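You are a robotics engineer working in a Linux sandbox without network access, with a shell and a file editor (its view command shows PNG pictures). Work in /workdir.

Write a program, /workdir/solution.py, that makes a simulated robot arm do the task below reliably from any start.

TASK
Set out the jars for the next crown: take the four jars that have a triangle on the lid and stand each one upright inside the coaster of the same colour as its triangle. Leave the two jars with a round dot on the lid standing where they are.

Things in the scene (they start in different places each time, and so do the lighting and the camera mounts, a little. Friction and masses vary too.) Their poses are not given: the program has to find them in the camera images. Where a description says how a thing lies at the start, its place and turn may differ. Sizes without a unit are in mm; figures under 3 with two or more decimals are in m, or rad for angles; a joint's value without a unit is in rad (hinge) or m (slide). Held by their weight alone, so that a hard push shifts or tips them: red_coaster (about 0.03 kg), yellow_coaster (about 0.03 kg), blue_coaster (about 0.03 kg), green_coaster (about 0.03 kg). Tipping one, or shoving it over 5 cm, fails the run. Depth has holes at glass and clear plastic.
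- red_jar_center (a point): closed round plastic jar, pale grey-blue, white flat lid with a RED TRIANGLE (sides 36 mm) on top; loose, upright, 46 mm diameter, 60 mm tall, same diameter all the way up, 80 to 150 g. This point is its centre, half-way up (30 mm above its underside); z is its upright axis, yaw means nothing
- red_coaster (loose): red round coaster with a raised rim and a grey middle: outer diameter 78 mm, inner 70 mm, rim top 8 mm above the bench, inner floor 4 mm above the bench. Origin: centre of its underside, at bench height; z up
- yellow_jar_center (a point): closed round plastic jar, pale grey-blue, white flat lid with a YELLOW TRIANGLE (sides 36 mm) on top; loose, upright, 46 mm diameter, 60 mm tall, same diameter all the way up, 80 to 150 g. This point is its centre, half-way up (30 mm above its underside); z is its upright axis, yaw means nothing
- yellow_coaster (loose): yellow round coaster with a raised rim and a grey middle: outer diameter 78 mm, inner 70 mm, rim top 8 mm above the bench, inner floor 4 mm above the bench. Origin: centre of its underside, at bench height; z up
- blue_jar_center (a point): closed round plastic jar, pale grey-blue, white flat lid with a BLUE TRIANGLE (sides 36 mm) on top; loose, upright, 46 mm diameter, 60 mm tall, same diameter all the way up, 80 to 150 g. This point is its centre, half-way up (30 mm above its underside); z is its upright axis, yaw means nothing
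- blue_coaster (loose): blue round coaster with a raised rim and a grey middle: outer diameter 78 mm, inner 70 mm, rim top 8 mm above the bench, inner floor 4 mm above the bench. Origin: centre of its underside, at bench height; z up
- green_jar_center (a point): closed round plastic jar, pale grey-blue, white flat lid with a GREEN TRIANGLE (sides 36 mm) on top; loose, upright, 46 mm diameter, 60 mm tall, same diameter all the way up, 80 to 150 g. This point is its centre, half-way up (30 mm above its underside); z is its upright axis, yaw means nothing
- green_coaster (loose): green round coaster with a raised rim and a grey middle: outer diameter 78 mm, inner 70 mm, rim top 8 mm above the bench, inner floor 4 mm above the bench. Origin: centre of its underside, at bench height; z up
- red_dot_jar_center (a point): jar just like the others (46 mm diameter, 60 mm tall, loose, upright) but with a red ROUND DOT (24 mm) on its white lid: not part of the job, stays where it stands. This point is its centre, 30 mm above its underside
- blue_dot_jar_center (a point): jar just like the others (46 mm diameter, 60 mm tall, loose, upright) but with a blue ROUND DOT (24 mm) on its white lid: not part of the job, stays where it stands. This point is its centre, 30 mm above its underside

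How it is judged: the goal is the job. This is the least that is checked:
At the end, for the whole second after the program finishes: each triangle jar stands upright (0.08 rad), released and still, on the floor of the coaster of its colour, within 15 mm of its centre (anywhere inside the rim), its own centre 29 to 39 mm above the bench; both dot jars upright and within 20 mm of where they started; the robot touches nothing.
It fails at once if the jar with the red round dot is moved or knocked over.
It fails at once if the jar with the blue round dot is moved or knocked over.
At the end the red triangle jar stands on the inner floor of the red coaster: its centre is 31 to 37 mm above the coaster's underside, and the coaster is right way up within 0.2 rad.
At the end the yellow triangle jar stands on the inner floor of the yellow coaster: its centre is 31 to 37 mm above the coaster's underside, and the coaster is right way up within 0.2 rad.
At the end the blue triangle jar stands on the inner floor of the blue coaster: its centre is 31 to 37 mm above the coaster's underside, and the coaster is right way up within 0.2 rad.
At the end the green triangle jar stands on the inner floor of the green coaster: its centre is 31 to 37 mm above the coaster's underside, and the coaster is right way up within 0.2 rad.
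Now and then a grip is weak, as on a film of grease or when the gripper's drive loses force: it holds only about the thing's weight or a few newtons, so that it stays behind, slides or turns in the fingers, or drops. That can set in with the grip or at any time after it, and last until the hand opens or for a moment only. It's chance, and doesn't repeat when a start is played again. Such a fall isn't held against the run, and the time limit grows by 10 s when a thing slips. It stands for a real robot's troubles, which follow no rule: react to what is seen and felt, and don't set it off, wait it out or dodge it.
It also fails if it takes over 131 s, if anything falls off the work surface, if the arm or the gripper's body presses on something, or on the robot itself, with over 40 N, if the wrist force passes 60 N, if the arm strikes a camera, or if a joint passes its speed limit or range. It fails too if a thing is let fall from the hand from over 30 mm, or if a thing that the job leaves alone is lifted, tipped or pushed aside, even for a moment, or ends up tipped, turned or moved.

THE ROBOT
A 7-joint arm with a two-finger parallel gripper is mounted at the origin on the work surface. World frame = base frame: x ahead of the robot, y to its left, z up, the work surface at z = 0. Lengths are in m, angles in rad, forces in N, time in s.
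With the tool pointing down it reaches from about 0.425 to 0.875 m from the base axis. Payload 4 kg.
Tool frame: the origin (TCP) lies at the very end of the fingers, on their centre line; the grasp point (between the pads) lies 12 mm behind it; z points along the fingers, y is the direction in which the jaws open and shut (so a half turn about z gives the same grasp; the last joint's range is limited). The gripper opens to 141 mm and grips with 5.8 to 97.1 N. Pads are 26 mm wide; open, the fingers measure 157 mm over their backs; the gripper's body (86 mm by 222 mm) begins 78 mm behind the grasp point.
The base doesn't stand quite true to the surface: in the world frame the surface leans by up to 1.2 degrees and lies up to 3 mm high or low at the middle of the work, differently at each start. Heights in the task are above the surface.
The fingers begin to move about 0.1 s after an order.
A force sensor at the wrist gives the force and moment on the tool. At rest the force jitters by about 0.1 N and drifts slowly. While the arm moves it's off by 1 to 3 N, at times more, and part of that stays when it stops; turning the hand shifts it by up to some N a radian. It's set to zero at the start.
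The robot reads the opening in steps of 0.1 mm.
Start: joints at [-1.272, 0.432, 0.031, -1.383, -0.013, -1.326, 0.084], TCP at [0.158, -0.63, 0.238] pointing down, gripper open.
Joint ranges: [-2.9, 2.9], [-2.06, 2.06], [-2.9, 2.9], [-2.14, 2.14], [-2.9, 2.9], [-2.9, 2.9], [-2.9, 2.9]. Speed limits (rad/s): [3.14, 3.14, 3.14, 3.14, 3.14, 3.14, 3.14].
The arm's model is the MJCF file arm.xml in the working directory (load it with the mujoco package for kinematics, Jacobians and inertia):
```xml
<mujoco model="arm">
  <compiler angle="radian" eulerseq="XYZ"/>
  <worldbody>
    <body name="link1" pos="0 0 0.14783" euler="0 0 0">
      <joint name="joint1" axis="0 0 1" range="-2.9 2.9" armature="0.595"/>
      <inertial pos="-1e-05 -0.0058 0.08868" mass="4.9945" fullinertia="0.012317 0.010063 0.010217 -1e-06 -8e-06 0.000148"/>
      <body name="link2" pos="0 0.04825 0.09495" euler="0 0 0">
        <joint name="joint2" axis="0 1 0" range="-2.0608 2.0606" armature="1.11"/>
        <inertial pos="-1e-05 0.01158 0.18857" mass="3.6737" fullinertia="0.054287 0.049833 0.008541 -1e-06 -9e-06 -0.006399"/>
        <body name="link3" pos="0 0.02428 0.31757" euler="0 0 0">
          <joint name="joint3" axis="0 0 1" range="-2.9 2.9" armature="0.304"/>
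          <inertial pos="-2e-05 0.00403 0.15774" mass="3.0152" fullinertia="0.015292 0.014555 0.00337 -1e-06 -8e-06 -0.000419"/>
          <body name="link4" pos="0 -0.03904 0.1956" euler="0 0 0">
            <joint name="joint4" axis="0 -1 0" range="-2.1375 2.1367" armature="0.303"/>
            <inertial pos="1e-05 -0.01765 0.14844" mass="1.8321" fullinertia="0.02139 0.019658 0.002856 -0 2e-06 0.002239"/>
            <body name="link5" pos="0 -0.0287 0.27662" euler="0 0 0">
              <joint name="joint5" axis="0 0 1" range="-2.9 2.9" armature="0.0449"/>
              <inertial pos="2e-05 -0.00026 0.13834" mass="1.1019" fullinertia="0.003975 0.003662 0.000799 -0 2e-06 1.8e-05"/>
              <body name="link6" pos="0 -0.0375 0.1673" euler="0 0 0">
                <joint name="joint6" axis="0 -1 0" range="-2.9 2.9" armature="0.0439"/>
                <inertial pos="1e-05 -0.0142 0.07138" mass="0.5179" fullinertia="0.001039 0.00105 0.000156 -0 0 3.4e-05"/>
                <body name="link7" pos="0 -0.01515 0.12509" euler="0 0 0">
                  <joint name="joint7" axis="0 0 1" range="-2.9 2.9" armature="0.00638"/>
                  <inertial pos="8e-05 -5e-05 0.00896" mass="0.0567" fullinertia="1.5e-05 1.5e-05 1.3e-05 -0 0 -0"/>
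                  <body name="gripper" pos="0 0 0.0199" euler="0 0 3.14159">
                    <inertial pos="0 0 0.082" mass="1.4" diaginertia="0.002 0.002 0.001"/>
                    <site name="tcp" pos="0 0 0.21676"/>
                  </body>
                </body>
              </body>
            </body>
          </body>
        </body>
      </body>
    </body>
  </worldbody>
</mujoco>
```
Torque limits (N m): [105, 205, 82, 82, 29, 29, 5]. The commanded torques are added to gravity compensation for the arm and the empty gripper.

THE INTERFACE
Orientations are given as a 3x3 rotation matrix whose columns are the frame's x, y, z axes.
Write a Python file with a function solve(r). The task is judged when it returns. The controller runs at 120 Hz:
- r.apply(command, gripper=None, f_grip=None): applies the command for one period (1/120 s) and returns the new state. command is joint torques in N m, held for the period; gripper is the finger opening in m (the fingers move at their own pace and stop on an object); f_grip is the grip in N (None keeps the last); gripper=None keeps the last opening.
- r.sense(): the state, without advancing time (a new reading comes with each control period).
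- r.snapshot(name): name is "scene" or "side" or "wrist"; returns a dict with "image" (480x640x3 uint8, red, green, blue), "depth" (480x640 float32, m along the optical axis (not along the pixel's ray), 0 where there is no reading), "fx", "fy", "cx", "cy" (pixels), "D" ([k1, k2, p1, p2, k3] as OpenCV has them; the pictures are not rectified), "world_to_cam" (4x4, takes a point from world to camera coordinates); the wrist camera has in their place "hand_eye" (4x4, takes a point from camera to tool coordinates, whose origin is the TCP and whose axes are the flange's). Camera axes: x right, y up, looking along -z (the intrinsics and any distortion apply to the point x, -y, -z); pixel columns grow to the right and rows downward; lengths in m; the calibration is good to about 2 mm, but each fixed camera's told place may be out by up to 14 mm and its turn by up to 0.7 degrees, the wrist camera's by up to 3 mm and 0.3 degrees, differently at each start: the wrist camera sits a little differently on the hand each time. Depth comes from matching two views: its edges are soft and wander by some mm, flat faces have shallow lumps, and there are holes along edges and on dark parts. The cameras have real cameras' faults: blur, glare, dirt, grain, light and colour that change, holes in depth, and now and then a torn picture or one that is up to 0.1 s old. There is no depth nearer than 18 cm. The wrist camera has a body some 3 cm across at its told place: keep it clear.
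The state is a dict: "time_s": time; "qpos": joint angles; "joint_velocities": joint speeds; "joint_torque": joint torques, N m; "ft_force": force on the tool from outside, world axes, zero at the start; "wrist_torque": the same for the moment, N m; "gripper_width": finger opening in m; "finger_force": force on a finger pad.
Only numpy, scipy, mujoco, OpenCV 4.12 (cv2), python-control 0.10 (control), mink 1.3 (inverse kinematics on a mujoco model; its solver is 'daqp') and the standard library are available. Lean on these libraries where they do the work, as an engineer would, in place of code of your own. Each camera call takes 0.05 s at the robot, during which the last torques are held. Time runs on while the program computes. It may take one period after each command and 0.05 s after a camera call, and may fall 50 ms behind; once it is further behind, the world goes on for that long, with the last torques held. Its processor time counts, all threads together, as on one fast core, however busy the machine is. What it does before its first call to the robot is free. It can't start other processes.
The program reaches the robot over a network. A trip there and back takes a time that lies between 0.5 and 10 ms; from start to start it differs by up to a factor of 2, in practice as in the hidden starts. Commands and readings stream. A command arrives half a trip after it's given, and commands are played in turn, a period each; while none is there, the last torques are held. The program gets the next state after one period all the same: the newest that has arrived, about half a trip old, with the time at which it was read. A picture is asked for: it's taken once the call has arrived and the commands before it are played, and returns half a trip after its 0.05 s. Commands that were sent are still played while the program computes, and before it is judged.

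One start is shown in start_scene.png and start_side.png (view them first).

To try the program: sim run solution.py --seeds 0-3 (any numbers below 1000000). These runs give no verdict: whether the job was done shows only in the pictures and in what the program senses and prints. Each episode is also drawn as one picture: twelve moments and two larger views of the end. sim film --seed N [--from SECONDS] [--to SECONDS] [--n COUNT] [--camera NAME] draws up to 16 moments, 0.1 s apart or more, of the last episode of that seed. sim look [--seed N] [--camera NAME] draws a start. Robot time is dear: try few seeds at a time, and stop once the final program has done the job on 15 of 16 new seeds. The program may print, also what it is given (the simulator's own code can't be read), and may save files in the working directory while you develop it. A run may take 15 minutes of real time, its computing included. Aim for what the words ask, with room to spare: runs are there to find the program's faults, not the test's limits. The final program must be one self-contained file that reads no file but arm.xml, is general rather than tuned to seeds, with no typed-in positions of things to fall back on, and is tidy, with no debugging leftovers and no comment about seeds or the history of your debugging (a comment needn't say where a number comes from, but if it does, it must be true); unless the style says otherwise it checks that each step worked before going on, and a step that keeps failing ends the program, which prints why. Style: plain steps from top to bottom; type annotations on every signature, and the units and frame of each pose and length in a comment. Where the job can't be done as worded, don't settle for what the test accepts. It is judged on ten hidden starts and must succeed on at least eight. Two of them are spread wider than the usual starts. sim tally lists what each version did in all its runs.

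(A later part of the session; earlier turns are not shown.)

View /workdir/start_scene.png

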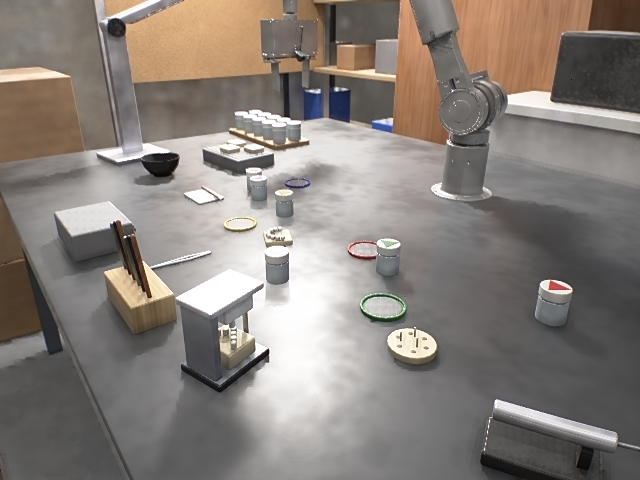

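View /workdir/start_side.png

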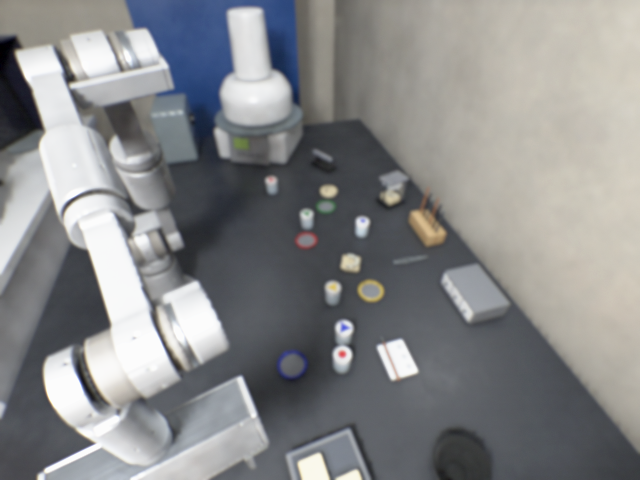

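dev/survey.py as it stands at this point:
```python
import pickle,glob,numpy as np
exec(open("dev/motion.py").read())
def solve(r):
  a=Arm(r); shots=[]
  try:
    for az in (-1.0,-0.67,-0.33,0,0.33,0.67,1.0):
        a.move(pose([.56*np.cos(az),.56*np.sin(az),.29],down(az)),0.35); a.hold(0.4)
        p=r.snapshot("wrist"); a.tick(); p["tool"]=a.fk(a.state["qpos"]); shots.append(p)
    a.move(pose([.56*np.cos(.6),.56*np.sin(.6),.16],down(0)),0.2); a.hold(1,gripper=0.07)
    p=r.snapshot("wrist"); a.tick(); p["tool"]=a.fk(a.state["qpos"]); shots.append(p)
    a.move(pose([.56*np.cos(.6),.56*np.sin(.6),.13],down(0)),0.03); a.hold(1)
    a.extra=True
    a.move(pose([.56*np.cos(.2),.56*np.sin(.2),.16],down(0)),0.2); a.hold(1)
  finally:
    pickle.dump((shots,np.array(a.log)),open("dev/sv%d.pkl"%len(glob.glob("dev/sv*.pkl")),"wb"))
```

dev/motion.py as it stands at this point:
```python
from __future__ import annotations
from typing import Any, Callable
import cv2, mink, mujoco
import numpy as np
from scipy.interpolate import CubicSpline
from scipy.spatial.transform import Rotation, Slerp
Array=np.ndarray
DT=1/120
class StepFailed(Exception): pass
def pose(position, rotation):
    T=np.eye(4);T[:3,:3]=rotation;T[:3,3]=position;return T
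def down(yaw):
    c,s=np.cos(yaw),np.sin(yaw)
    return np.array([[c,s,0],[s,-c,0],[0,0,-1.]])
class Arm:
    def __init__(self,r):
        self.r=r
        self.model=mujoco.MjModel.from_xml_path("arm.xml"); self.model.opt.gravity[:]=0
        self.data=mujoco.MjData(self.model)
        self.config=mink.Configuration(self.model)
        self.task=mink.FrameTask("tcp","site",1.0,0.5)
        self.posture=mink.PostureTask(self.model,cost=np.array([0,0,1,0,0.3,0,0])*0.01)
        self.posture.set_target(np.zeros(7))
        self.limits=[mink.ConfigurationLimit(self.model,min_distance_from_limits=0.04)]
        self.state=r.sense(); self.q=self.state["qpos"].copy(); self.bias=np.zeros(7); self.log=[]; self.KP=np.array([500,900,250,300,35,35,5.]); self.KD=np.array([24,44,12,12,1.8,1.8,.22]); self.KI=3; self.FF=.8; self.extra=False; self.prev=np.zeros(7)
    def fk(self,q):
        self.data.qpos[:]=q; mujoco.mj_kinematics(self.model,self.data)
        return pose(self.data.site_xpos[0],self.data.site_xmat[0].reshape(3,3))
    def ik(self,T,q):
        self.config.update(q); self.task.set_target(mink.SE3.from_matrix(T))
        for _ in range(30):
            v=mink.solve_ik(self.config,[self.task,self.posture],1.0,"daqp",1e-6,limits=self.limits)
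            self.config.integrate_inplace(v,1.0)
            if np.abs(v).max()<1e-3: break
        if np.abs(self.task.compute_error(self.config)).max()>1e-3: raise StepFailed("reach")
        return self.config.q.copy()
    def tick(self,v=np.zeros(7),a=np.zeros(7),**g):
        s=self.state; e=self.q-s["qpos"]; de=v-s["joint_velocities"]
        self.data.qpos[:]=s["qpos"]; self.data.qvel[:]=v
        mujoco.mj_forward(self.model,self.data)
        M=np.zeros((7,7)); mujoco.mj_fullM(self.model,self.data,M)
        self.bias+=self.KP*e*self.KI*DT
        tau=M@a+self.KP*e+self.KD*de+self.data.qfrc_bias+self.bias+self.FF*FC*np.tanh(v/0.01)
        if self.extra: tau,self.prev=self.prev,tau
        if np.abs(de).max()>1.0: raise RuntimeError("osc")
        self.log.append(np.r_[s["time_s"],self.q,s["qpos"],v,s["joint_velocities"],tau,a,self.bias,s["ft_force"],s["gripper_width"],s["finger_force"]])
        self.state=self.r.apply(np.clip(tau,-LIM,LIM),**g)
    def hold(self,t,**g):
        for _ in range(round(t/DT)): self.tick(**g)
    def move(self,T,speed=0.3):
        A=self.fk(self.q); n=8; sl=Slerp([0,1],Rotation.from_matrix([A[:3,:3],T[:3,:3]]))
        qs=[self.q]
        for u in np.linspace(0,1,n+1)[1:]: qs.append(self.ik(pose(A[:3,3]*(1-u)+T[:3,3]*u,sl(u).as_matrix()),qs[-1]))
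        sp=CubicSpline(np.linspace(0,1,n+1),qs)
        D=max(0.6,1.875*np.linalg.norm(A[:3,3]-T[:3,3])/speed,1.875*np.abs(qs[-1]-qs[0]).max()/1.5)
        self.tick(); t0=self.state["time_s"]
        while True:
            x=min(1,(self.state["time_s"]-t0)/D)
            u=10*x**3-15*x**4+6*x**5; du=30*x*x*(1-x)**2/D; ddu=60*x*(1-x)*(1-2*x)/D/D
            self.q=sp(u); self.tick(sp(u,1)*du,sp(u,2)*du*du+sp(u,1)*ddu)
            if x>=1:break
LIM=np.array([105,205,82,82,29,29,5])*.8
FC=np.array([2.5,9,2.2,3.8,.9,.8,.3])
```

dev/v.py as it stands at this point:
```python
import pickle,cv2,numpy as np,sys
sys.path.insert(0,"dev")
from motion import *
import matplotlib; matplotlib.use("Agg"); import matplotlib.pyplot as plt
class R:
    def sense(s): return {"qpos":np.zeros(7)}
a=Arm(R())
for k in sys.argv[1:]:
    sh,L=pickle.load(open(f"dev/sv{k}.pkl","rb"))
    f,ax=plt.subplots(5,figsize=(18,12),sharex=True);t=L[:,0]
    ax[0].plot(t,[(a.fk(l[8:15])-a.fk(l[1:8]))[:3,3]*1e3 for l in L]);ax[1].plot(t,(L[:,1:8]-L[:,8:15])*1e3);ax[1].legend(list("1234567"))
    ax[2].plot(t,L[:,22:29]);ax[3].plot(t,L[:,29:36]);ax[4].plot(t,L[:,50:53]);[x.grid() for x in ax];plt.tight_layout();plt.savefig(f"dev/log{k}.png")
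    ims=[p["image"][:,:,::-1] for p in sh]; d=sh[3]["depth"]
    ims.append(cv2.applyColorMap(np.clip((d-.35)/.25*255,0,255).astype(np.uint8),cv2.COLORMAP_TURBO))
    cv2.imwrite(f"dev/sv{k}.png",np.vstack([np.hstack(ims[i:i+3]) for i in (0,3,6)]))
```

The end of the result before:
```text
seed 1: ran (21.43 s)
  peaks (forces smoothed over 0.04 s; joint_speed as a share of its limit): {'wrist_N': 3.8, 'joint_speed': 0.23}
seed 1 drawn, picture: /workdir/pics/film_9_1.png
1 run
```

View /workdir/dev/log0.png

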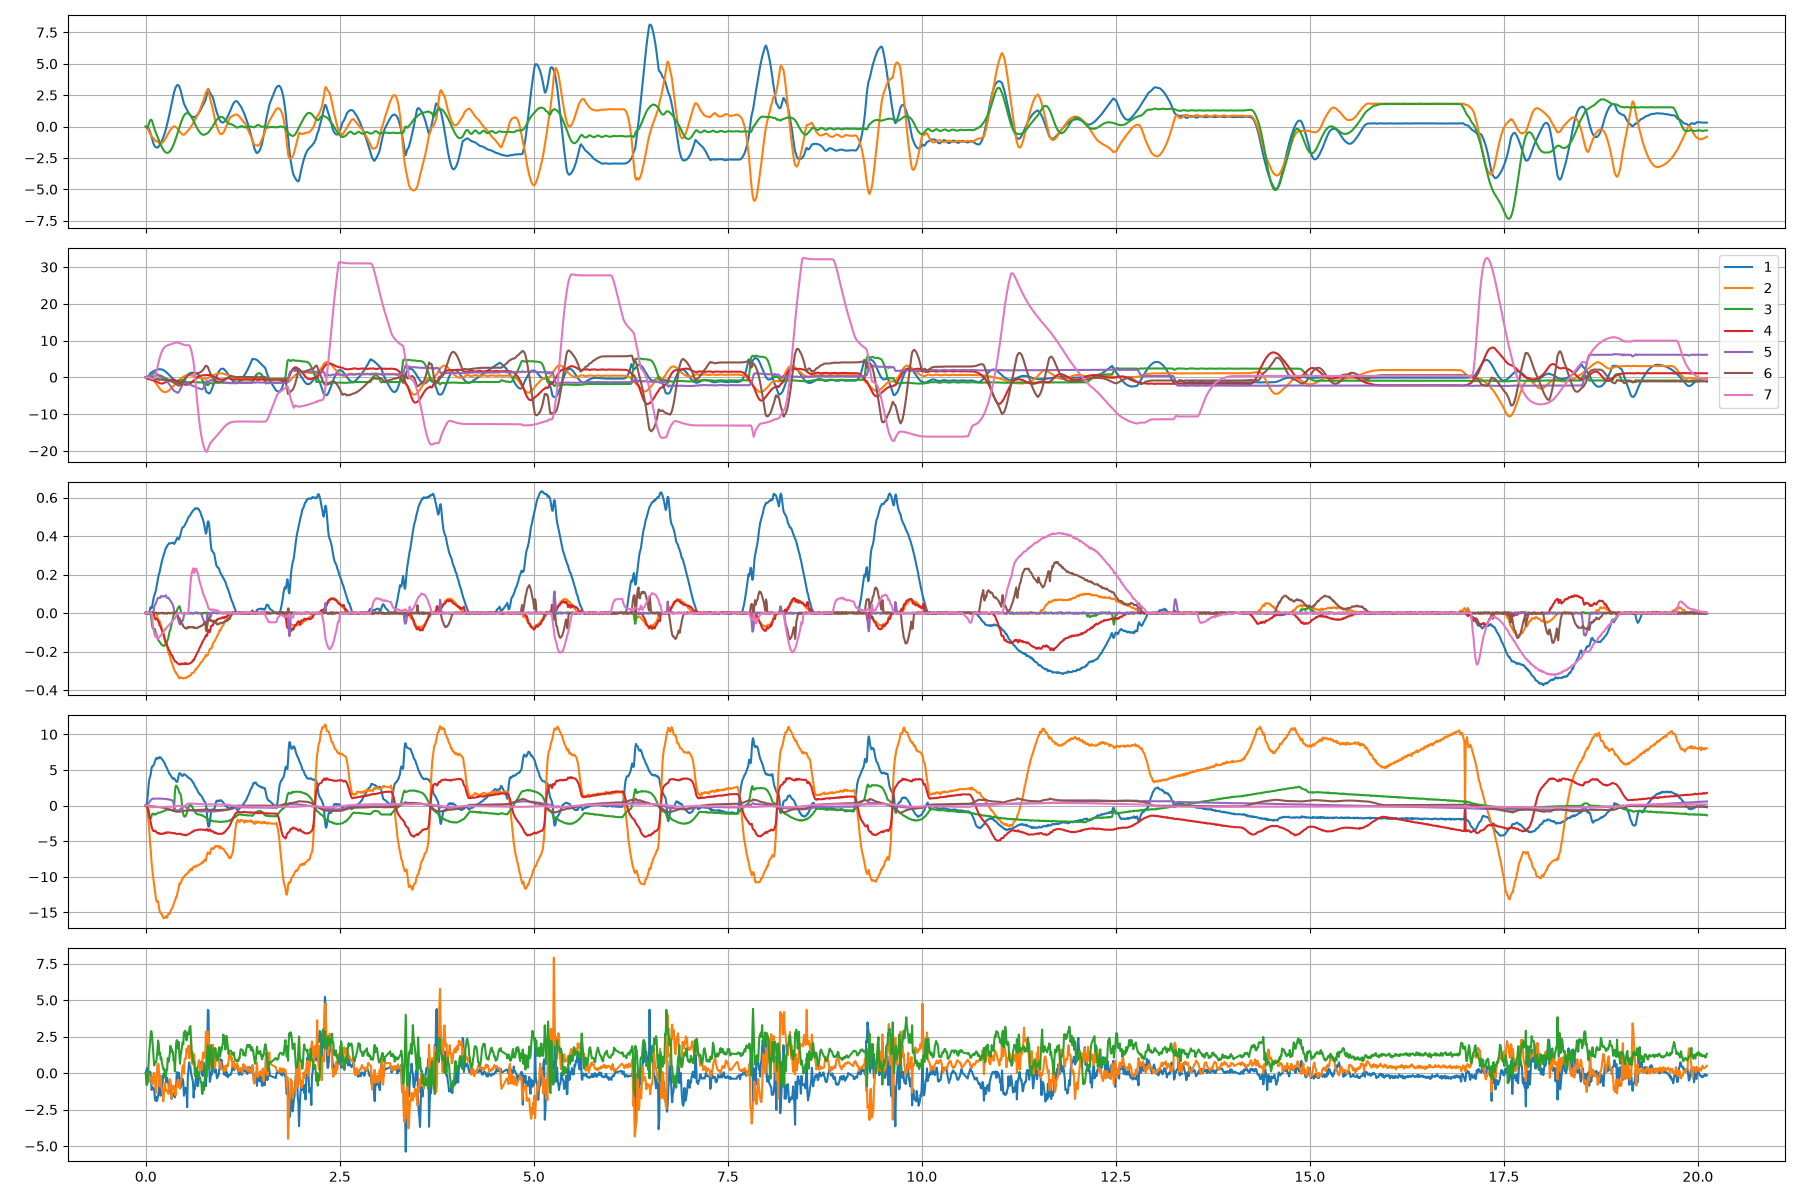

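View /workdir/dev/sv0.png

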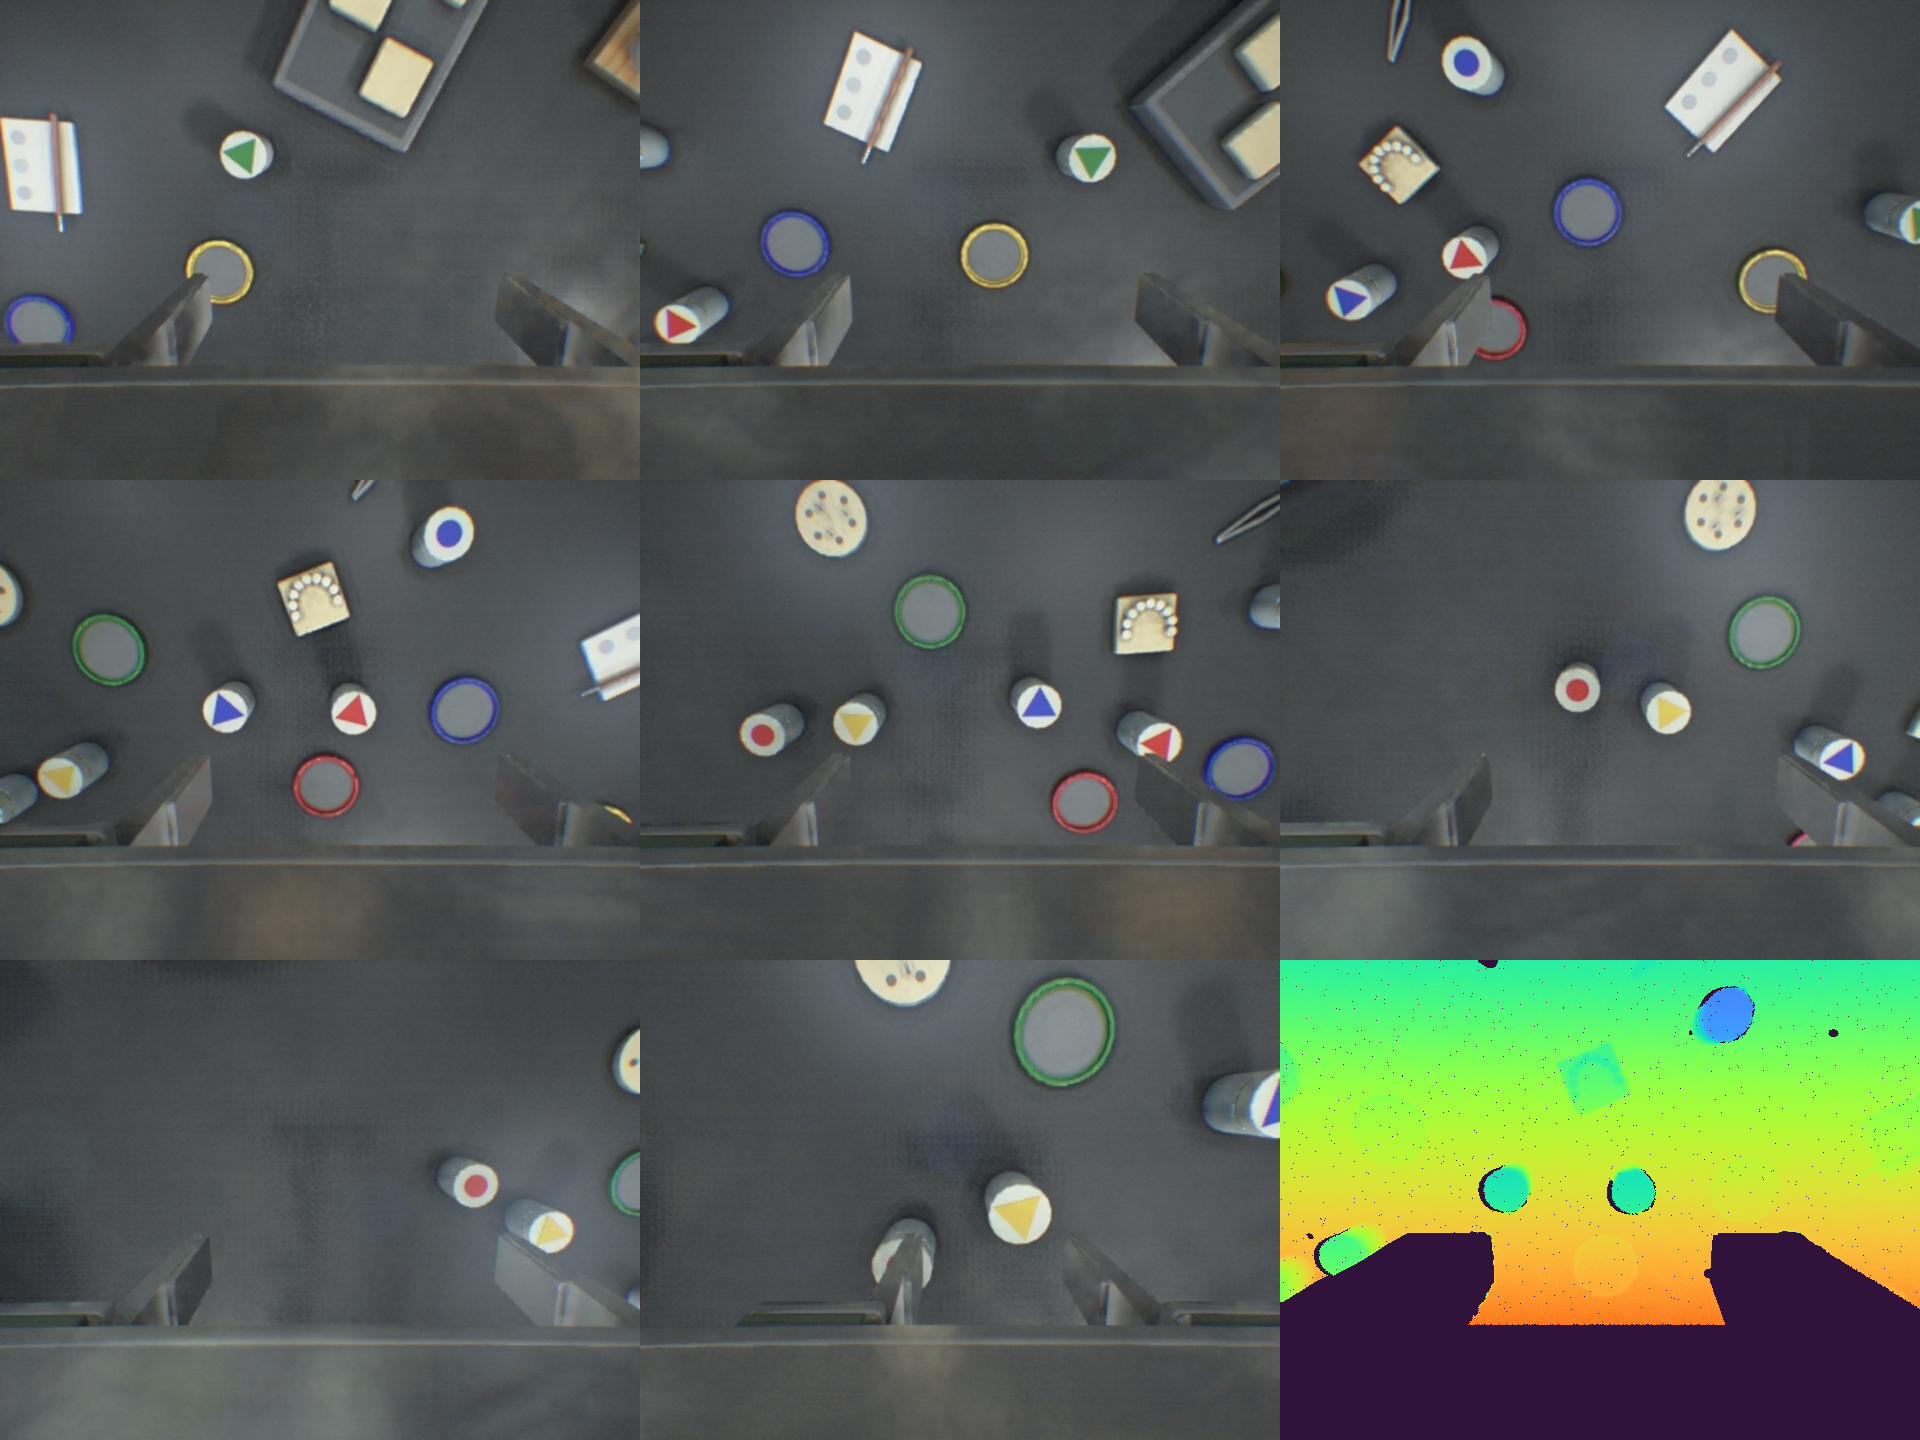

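```bash
cd /workdir && python - <<'E'
s=open("dev/motion.py").read()
s=s.replace("np.tanh(v/0.01)","np.tanh((v+a*0.03+5*e)/0.015)").replace("[500,900,250,300,35,35,5.]","[700,1500,400,550,60,60,10.]").replace("[24,44,12,12,1.8,1.8,.22]","[32,65,17,19,2.3,2.3,.28]").replace("[2.5,9,2.2,3.8,.9,.8,.3]","[1.8,8.5,2.0,3.7,.7,.7,.25]").replace("self.KI=3","self.KI=2")
open("dev/motion.py","w").write(s)
E
sim run dev/survey.py --seeds 2-4; python dev/v.py 1 2 3; python -c "
import cv2,numpy as np
cv2.imwrite('dev/a.png',np.vstack([cv2.imread(f'dev/log{k}.png')[:720] for k in (1,2,3)]))
cv2.imwrite('dev/b.png',np.vstack([cv2.imread(f'dev/sv{k}.png')[480:960] for k in (1,2,3)]))"
```

View /workdir/dev/a.png

View /workdir/dev/b.png

```text
seed 2: ran (21.42 s)
  peaks (forces smoothed over 0.04 s; joint_speed as a share of its limit): {'wrist_N': 4.37, 'joint_speed': 0.22}
seed 3: ran (21.41 s)
  peaks (forces smoothed over 0.04 s; joint_speed as a share of its limit): {'wrist_N': 5.13, 'joint_speed': 0.23}
seed 4: ran (21.43 s)
  peaks (forces smoothed over 0.04 s; joint_speed as a share of its limit): {'wrist_N': 5.28, 'joint_speed': 0.23}
seed 2 drawn, picture: /workdir/pics/film_12_2.png
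seed 3 drawn, picture: /workdir/pics/film_12_3.png
seed 4 drawn, picture: /workdir/pics/film_12_4.png
3 run
```

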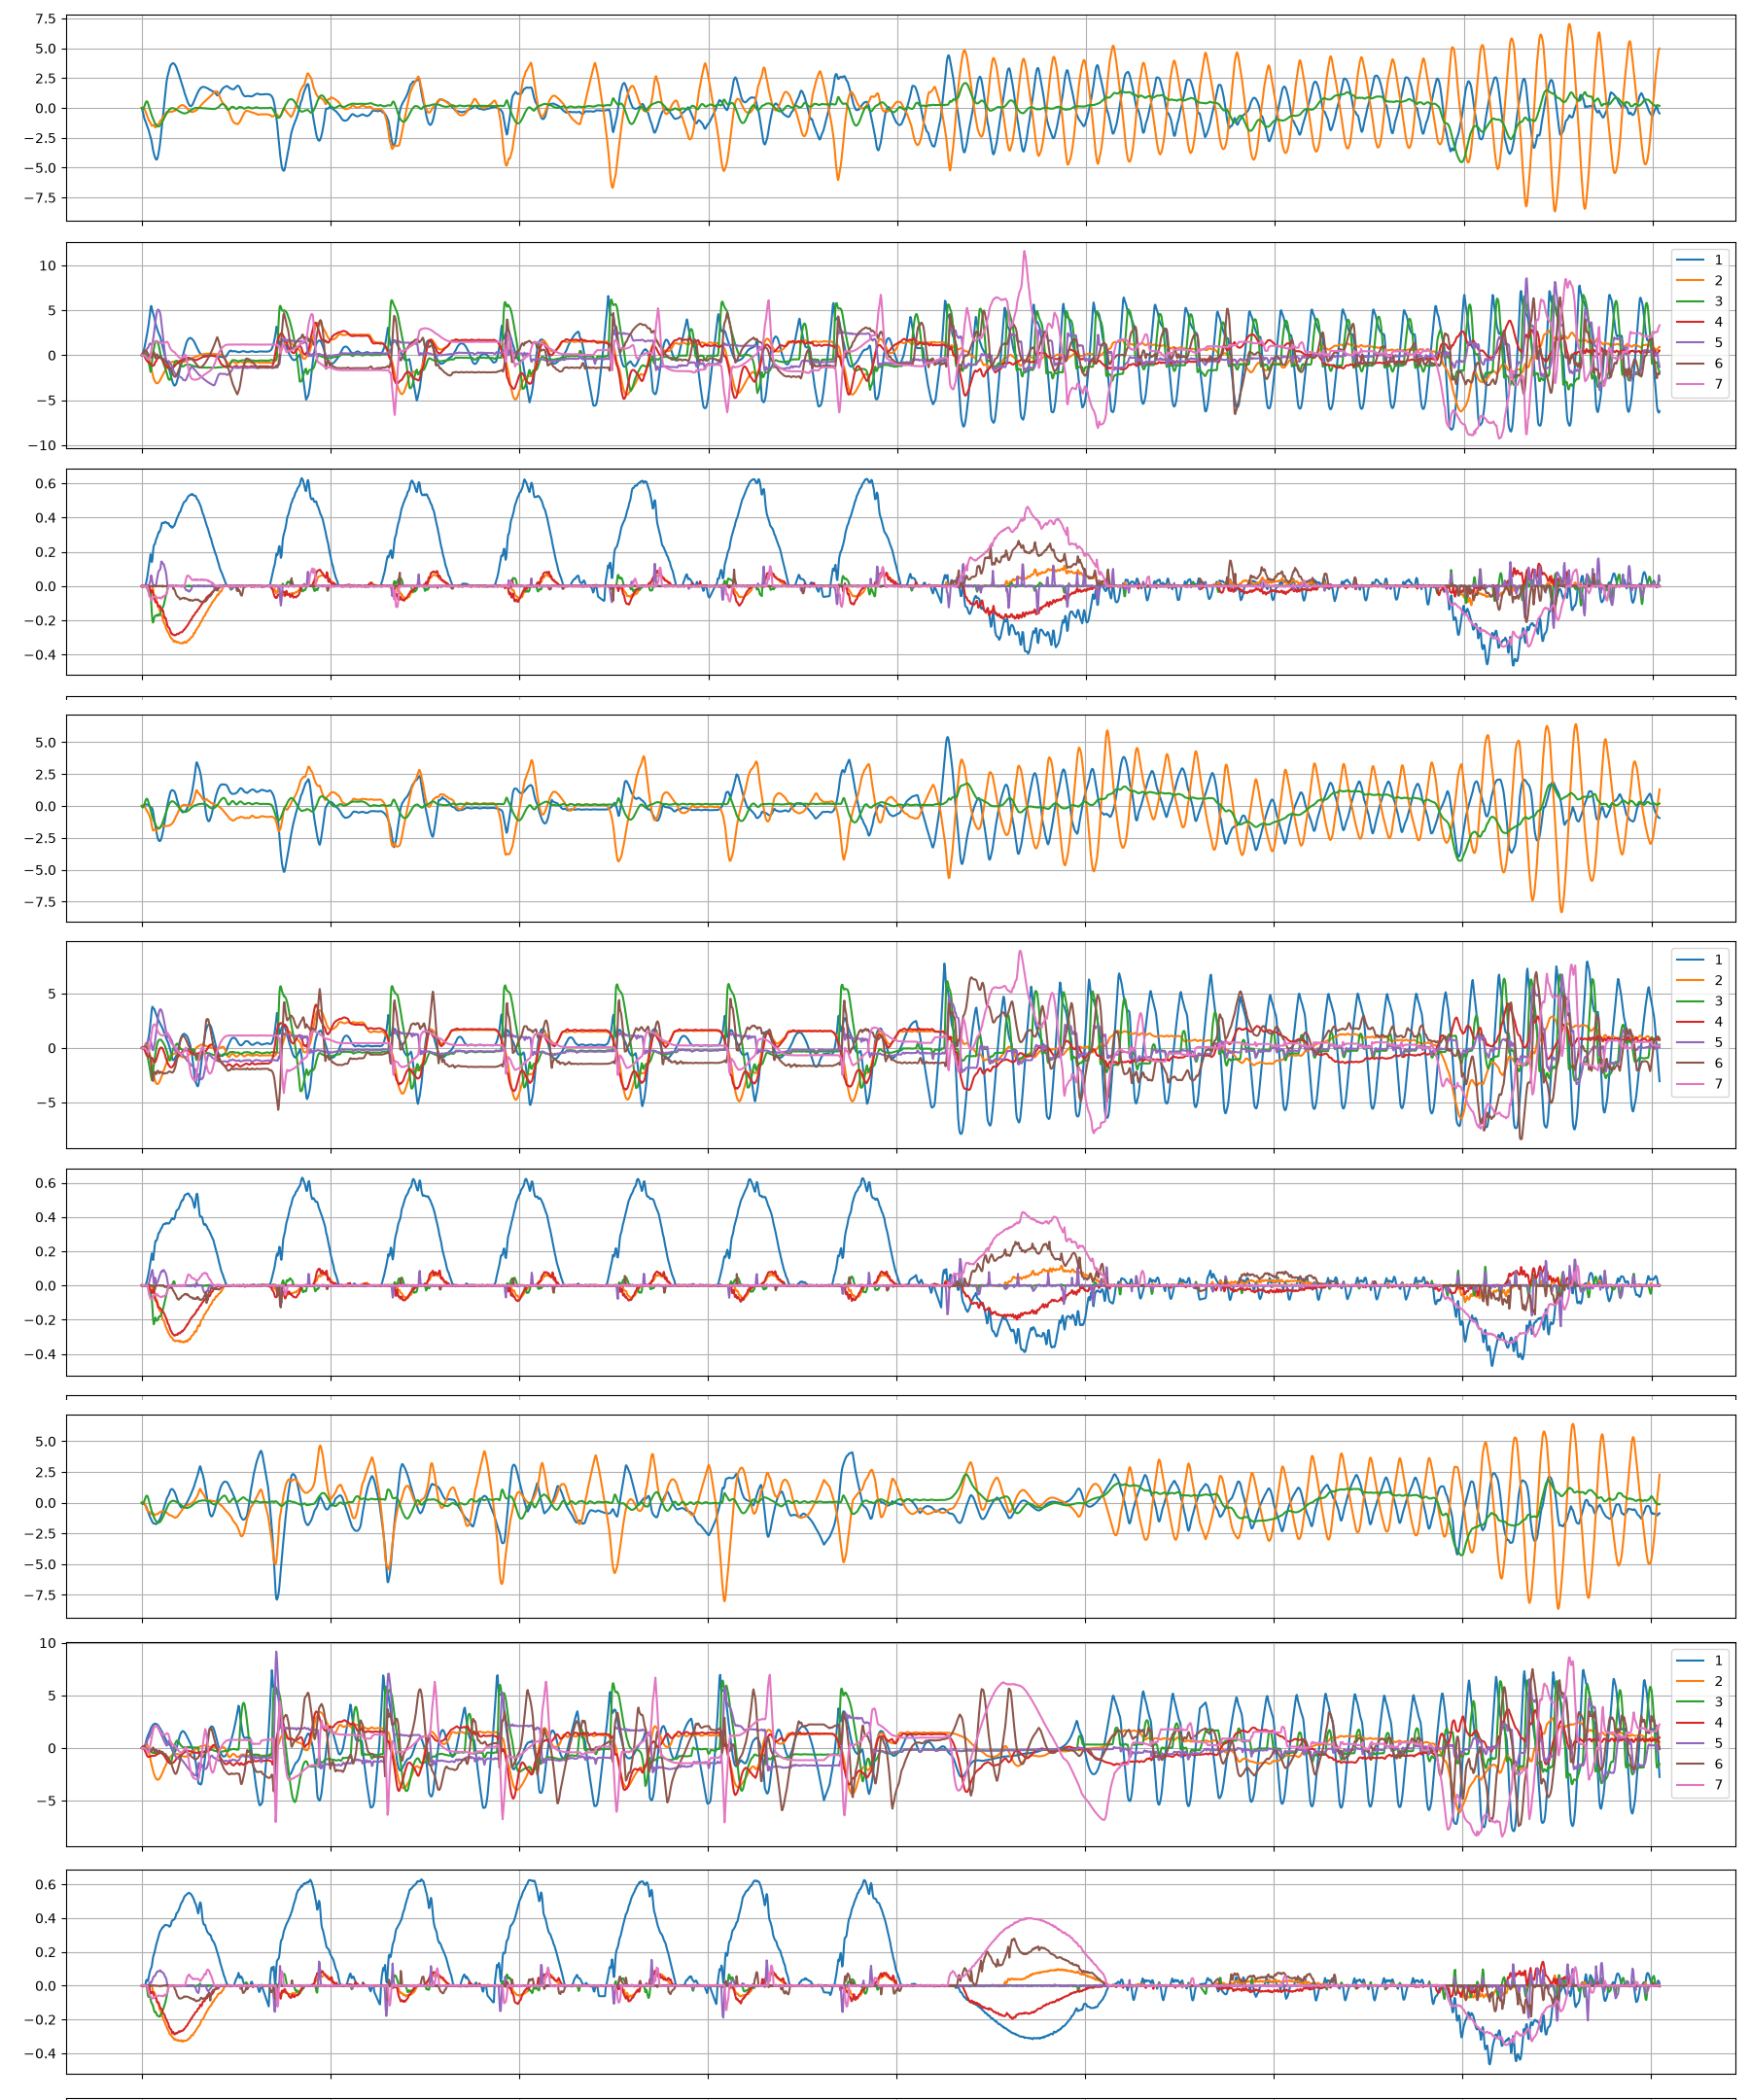

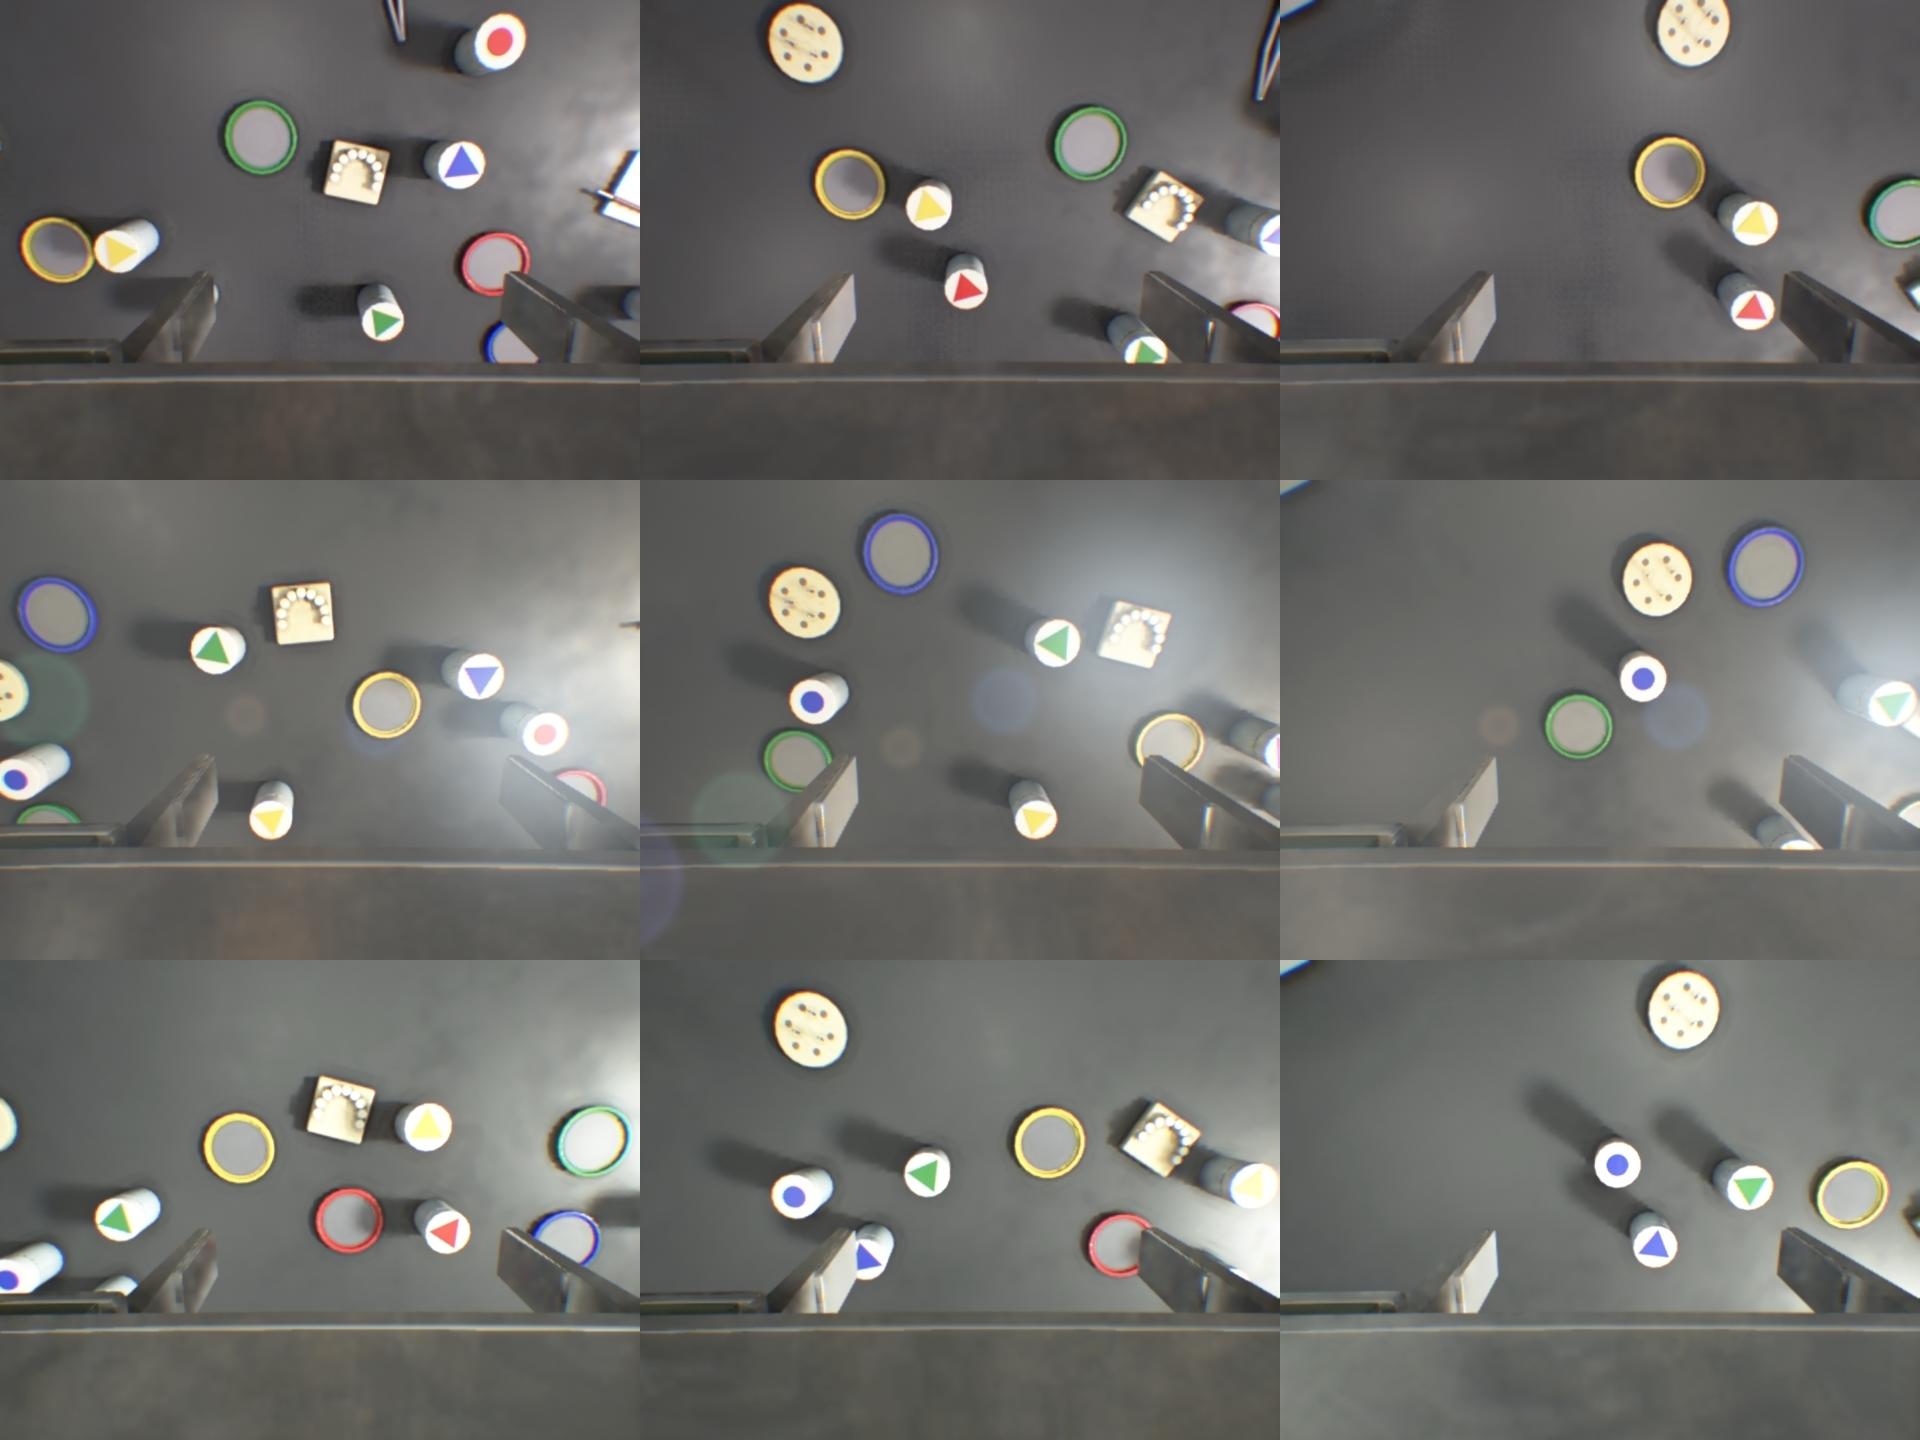

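```bash
cd /workdir && cat > dev/d.py <<'E'
import pickle,cv2,numpy as np,sys
sys.path.insert(0,"dev")
from motion import *
np.set_printoptions(precision=2,suppress=True,linewidth=200)
out=[]
for k in range(4):
    sh,L=pickle.load(open(f"dev/sv{k}.pkl","rb"))
    for i,p in enumerate(sh):
        T=p["tool"]@p["hand_eye"]
        K=np.array([[p["fx"],0,p["cx"]],[0,p["fy"],p["cy"]],[0,0,1]])
        u,v=np.meshgrid(np.arange(640.),np.arange(480.))
        xy=cv2.undistortPoints(np.stack([u,v],-1).reshape(-1,1,2),K,p["D"]).reshape(-1,2)
        d=p["depth"].ravel(); P=np.c_[xy[:,0]*d,-xy[:,1]*d,-d]@T[:3,:3].T+T[:3,3]
        A=np.c_[P[:,:2]-p["tool"][:2,3],np.ones(len(P))]; c=np.zeros(3)
        for tol in(.03,.01,.004,.003):
            ok=(d>0)&(abs(P[:,2]-A@c)<tol); c=np.linalg.lstsq(A[ok],P[ok,2],rcond=None)[0]
        h=P[:,2]-A@c
        print(k,i,np.degrees(c[:2]),round(c[2]*1e3,1),"sd",round(h[ok].std()*1e3,2), "lid",np.median(h[(d>0)&(h>.052)&(h<.07)])*1e3)
        if i in(2,4):
            im=cv2.applyColorMap(np.clip((h+.005)/.035*255,0,255).astype(np.uint8).reshape(480,640),cv2.COLORMAP_TURBO); im[p["depth"]==0]=0; out.append(im[:370])
cv2.imwrite("dev/a.png",np.vstack([np.hstack(out[i:i+2]) for i in(0,2,4,6)]))
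class R:
    def sense(s): return {"qpos":np.array([-1.272, 0.432, 0.031, -1.383, -0.013, -1.326, 0.084])}
a=Arm(R())
for q3 in(0,-.4,-.7,-1.0):
  a.posture.set_target(np.array([0,0,q3,0,0,0,0.])); a.posture.set_cost(np.array([0,0,.01,0,0,0,0]))
  for rad in(.38,.4,.425,.45,.6,.8):
    try: print(q3,rad,a.ik(pose([rad,0,.024],down(0)),np.array([0,.4,0,-1.5,0,-1,0])))
    except StepFailed: print(q3,rad,"no")
E
python dev/d.py
```

View /workdir/dev/a.png

```text
0 0 [-0.94  0.05] 4.7 sd 0.96 lid 62.94971383021622
0 1 [-0.99  0.07] 2.2 sd 0.97 lid 61.90142852638869
0 2 [-1.07  0.06] 0.6 sd 0.97 lid 60.08425972074538
0 3 [-1.05  0.02] -0.1 sd 0.98 lid 60.01277814275525
0 4 [-1.06 -0.01] 0.2 sd 0.98 lid 60.075871578427666
0 5 [-1.07 -0.04] 1.5 sd 0.96 lid 60.14505147028877
0 6 [-1.09 -0.06] 3.6 sd 0.95 lid 60.08132197656476
0 7 [-1.02  0.02] 1.1 sd 0.81 lid 59.9904688425251
1 0 [1.22 0.47] -7.4 sd 0.97 lid 62.925975760939515
1 1 [1.15 0.51] -4.0 sd 0.99 lid 61.434019564813035
1 2 [1.09 0.51] -1.2 sd 0.99 lid 59.947532045239356
1 3 [1.03 0.49] 0.3 sd 0.98 lid 59.85247131057898
1 4 [0.99 0.45] 0.7 sd 0.98 lid 59.96425108171406
1 5 [0.97 0.4 ] -0.1 sd 0.97 lid 59.8006702326836
1 6 [0.93 0.35] -2.0 sd 0.96 lid 59.6046256873121
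1 7 [1.01 0.51] 0.0 sd 0.81 lid 60.04045997063128
2 0 [0.1  0.72] -8.7 sd 0.97 lid 62.05292418392979
2 1 [0.12 0.7 ] -6.6 sd 0.98 lid 61.18676062693988
2 2 [0.16 0.69] -3.9 sd 0.98 lid 60.03744012525857
2 3 [0.19 0.7 ] -1.3 sd 0.98 lid 60.00615706024527
2 4 [0.23 0.7 ] 1.1 sd 0.97 lid 59.897074037265384
2 5 [0.26 0.72] 3.1 sd 0.97 lid 60.01070132571688
2 6 [0.28 0.75] 4.4 sd 0.96 lid 60.06525556465301
2 7 [0.14 0.63] 2.8 sd 0.81 lid 59.965418546672545
3 0 [-0.65 -0.1 ] 4.7 sd 0.97 lid 62.844262016948896
3 1 [-0.7  -0.09] 2.7 sd 0.97 lid 60.986822586406035
3 2 [-0.77 -0.09] 0.9 sd 0.99 lid 60.071234253041176
3 3 [-0.82 -0.13] 0.0 sd 1.0 lid 59.955802769884386
3 4 [-0.8  -0.15] -0.3 sd 0.97 lid 60.03890875901158
3 5 [-0.79 -0.18] 0.3 sd 0.96 lid 60.10477571522302
3 6 [-0.8  -0.25] 1.5 sd 0.96 lid 60.009700132887495
3 7 [-0.74 -0.18] 0.2 sd 0.82 lid 60.0573259773788
0 0.38 no
0 0.4 no
0 0.425 [ 0.46  0.4  -0.42 -2.1   0.25 -0.7  -0.12]
0 0.45 [ 0.22  0.35 -0.13 -2.1   0.07 -0.69  0.04]
0 0.6 [ 0.08  0.55  0.   -1.75 -0.   -0.84  0.08]
0 0.8 [ 0.06  0.88  0.   -1.12 -0.   -1.14  0.06]
-0.4 0.38 no
-0.4 0.4 [ 0.7   0.48 -0.72 -2.1   0.48 -0.73 -0.33]
-0.4 0.425 [ 0.47  0.4  -0.42 -2.1   0.25 -0.69 -0.12]
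-0.4 0.45 [ 0.43  0.43 -0.4  -2.04  0.25 -0.72 -0.12]
-0.4 0.6 [ 0.35  0.65 -0.4  -1.66  0.31 -0.89 -0.17]
-0.4 0.8 [ 0.24  0.98 -0.4  -1.03  0.36 -1.19 -0.13]
-0.7 0.38 [ 0.87  0.62 -0.98 -2.1   0.73 -0.81 -0.57]
-0.7 0.4 [ 0.7   0.49 -0.72 -2.1   0.48 -0.73 -0.33]
-0.7 0.425 [ 0.67  0.52 -0.7  -2.04  0.49 -0.75 -0.34]
-0.7 0.45 [ 0.64  0.56 -0.7  -1.98  0.51 -0.78 -0.35]
-0.7 0.6 [ 0.52  0.79 -0.7  -1.6   0.59 -0.97 -0.37]
-0.7 0.8 [ 0.33  1.09 -0.7  -0.97  0.64 -1.27 -0.26]
-1.0 0.38 [ 0.88  0.64 -1.   -2.1   0.76 -0.82 -0.59]
-1.0 0.4 [ 0.85  0.68 -1.   -2.05  0.78 -0.85 -0.6 ]
-1.0 0.425 [ 0.82  0.72 -1.   -1.99  0.8  -0.89 -0.61]
-1.0 0.45 [ 0.8   0.76 -1.   -1.93  0.81 -0.92 -0.62]
-1.0 0.6 [ 0.64  0.97 -1.   -1.56  0.88 -1.12 -0.57]
-1.0 0.8 [ 0.39  1.22 -1.   -0.93  0.94 -1.37 -0.37]
```

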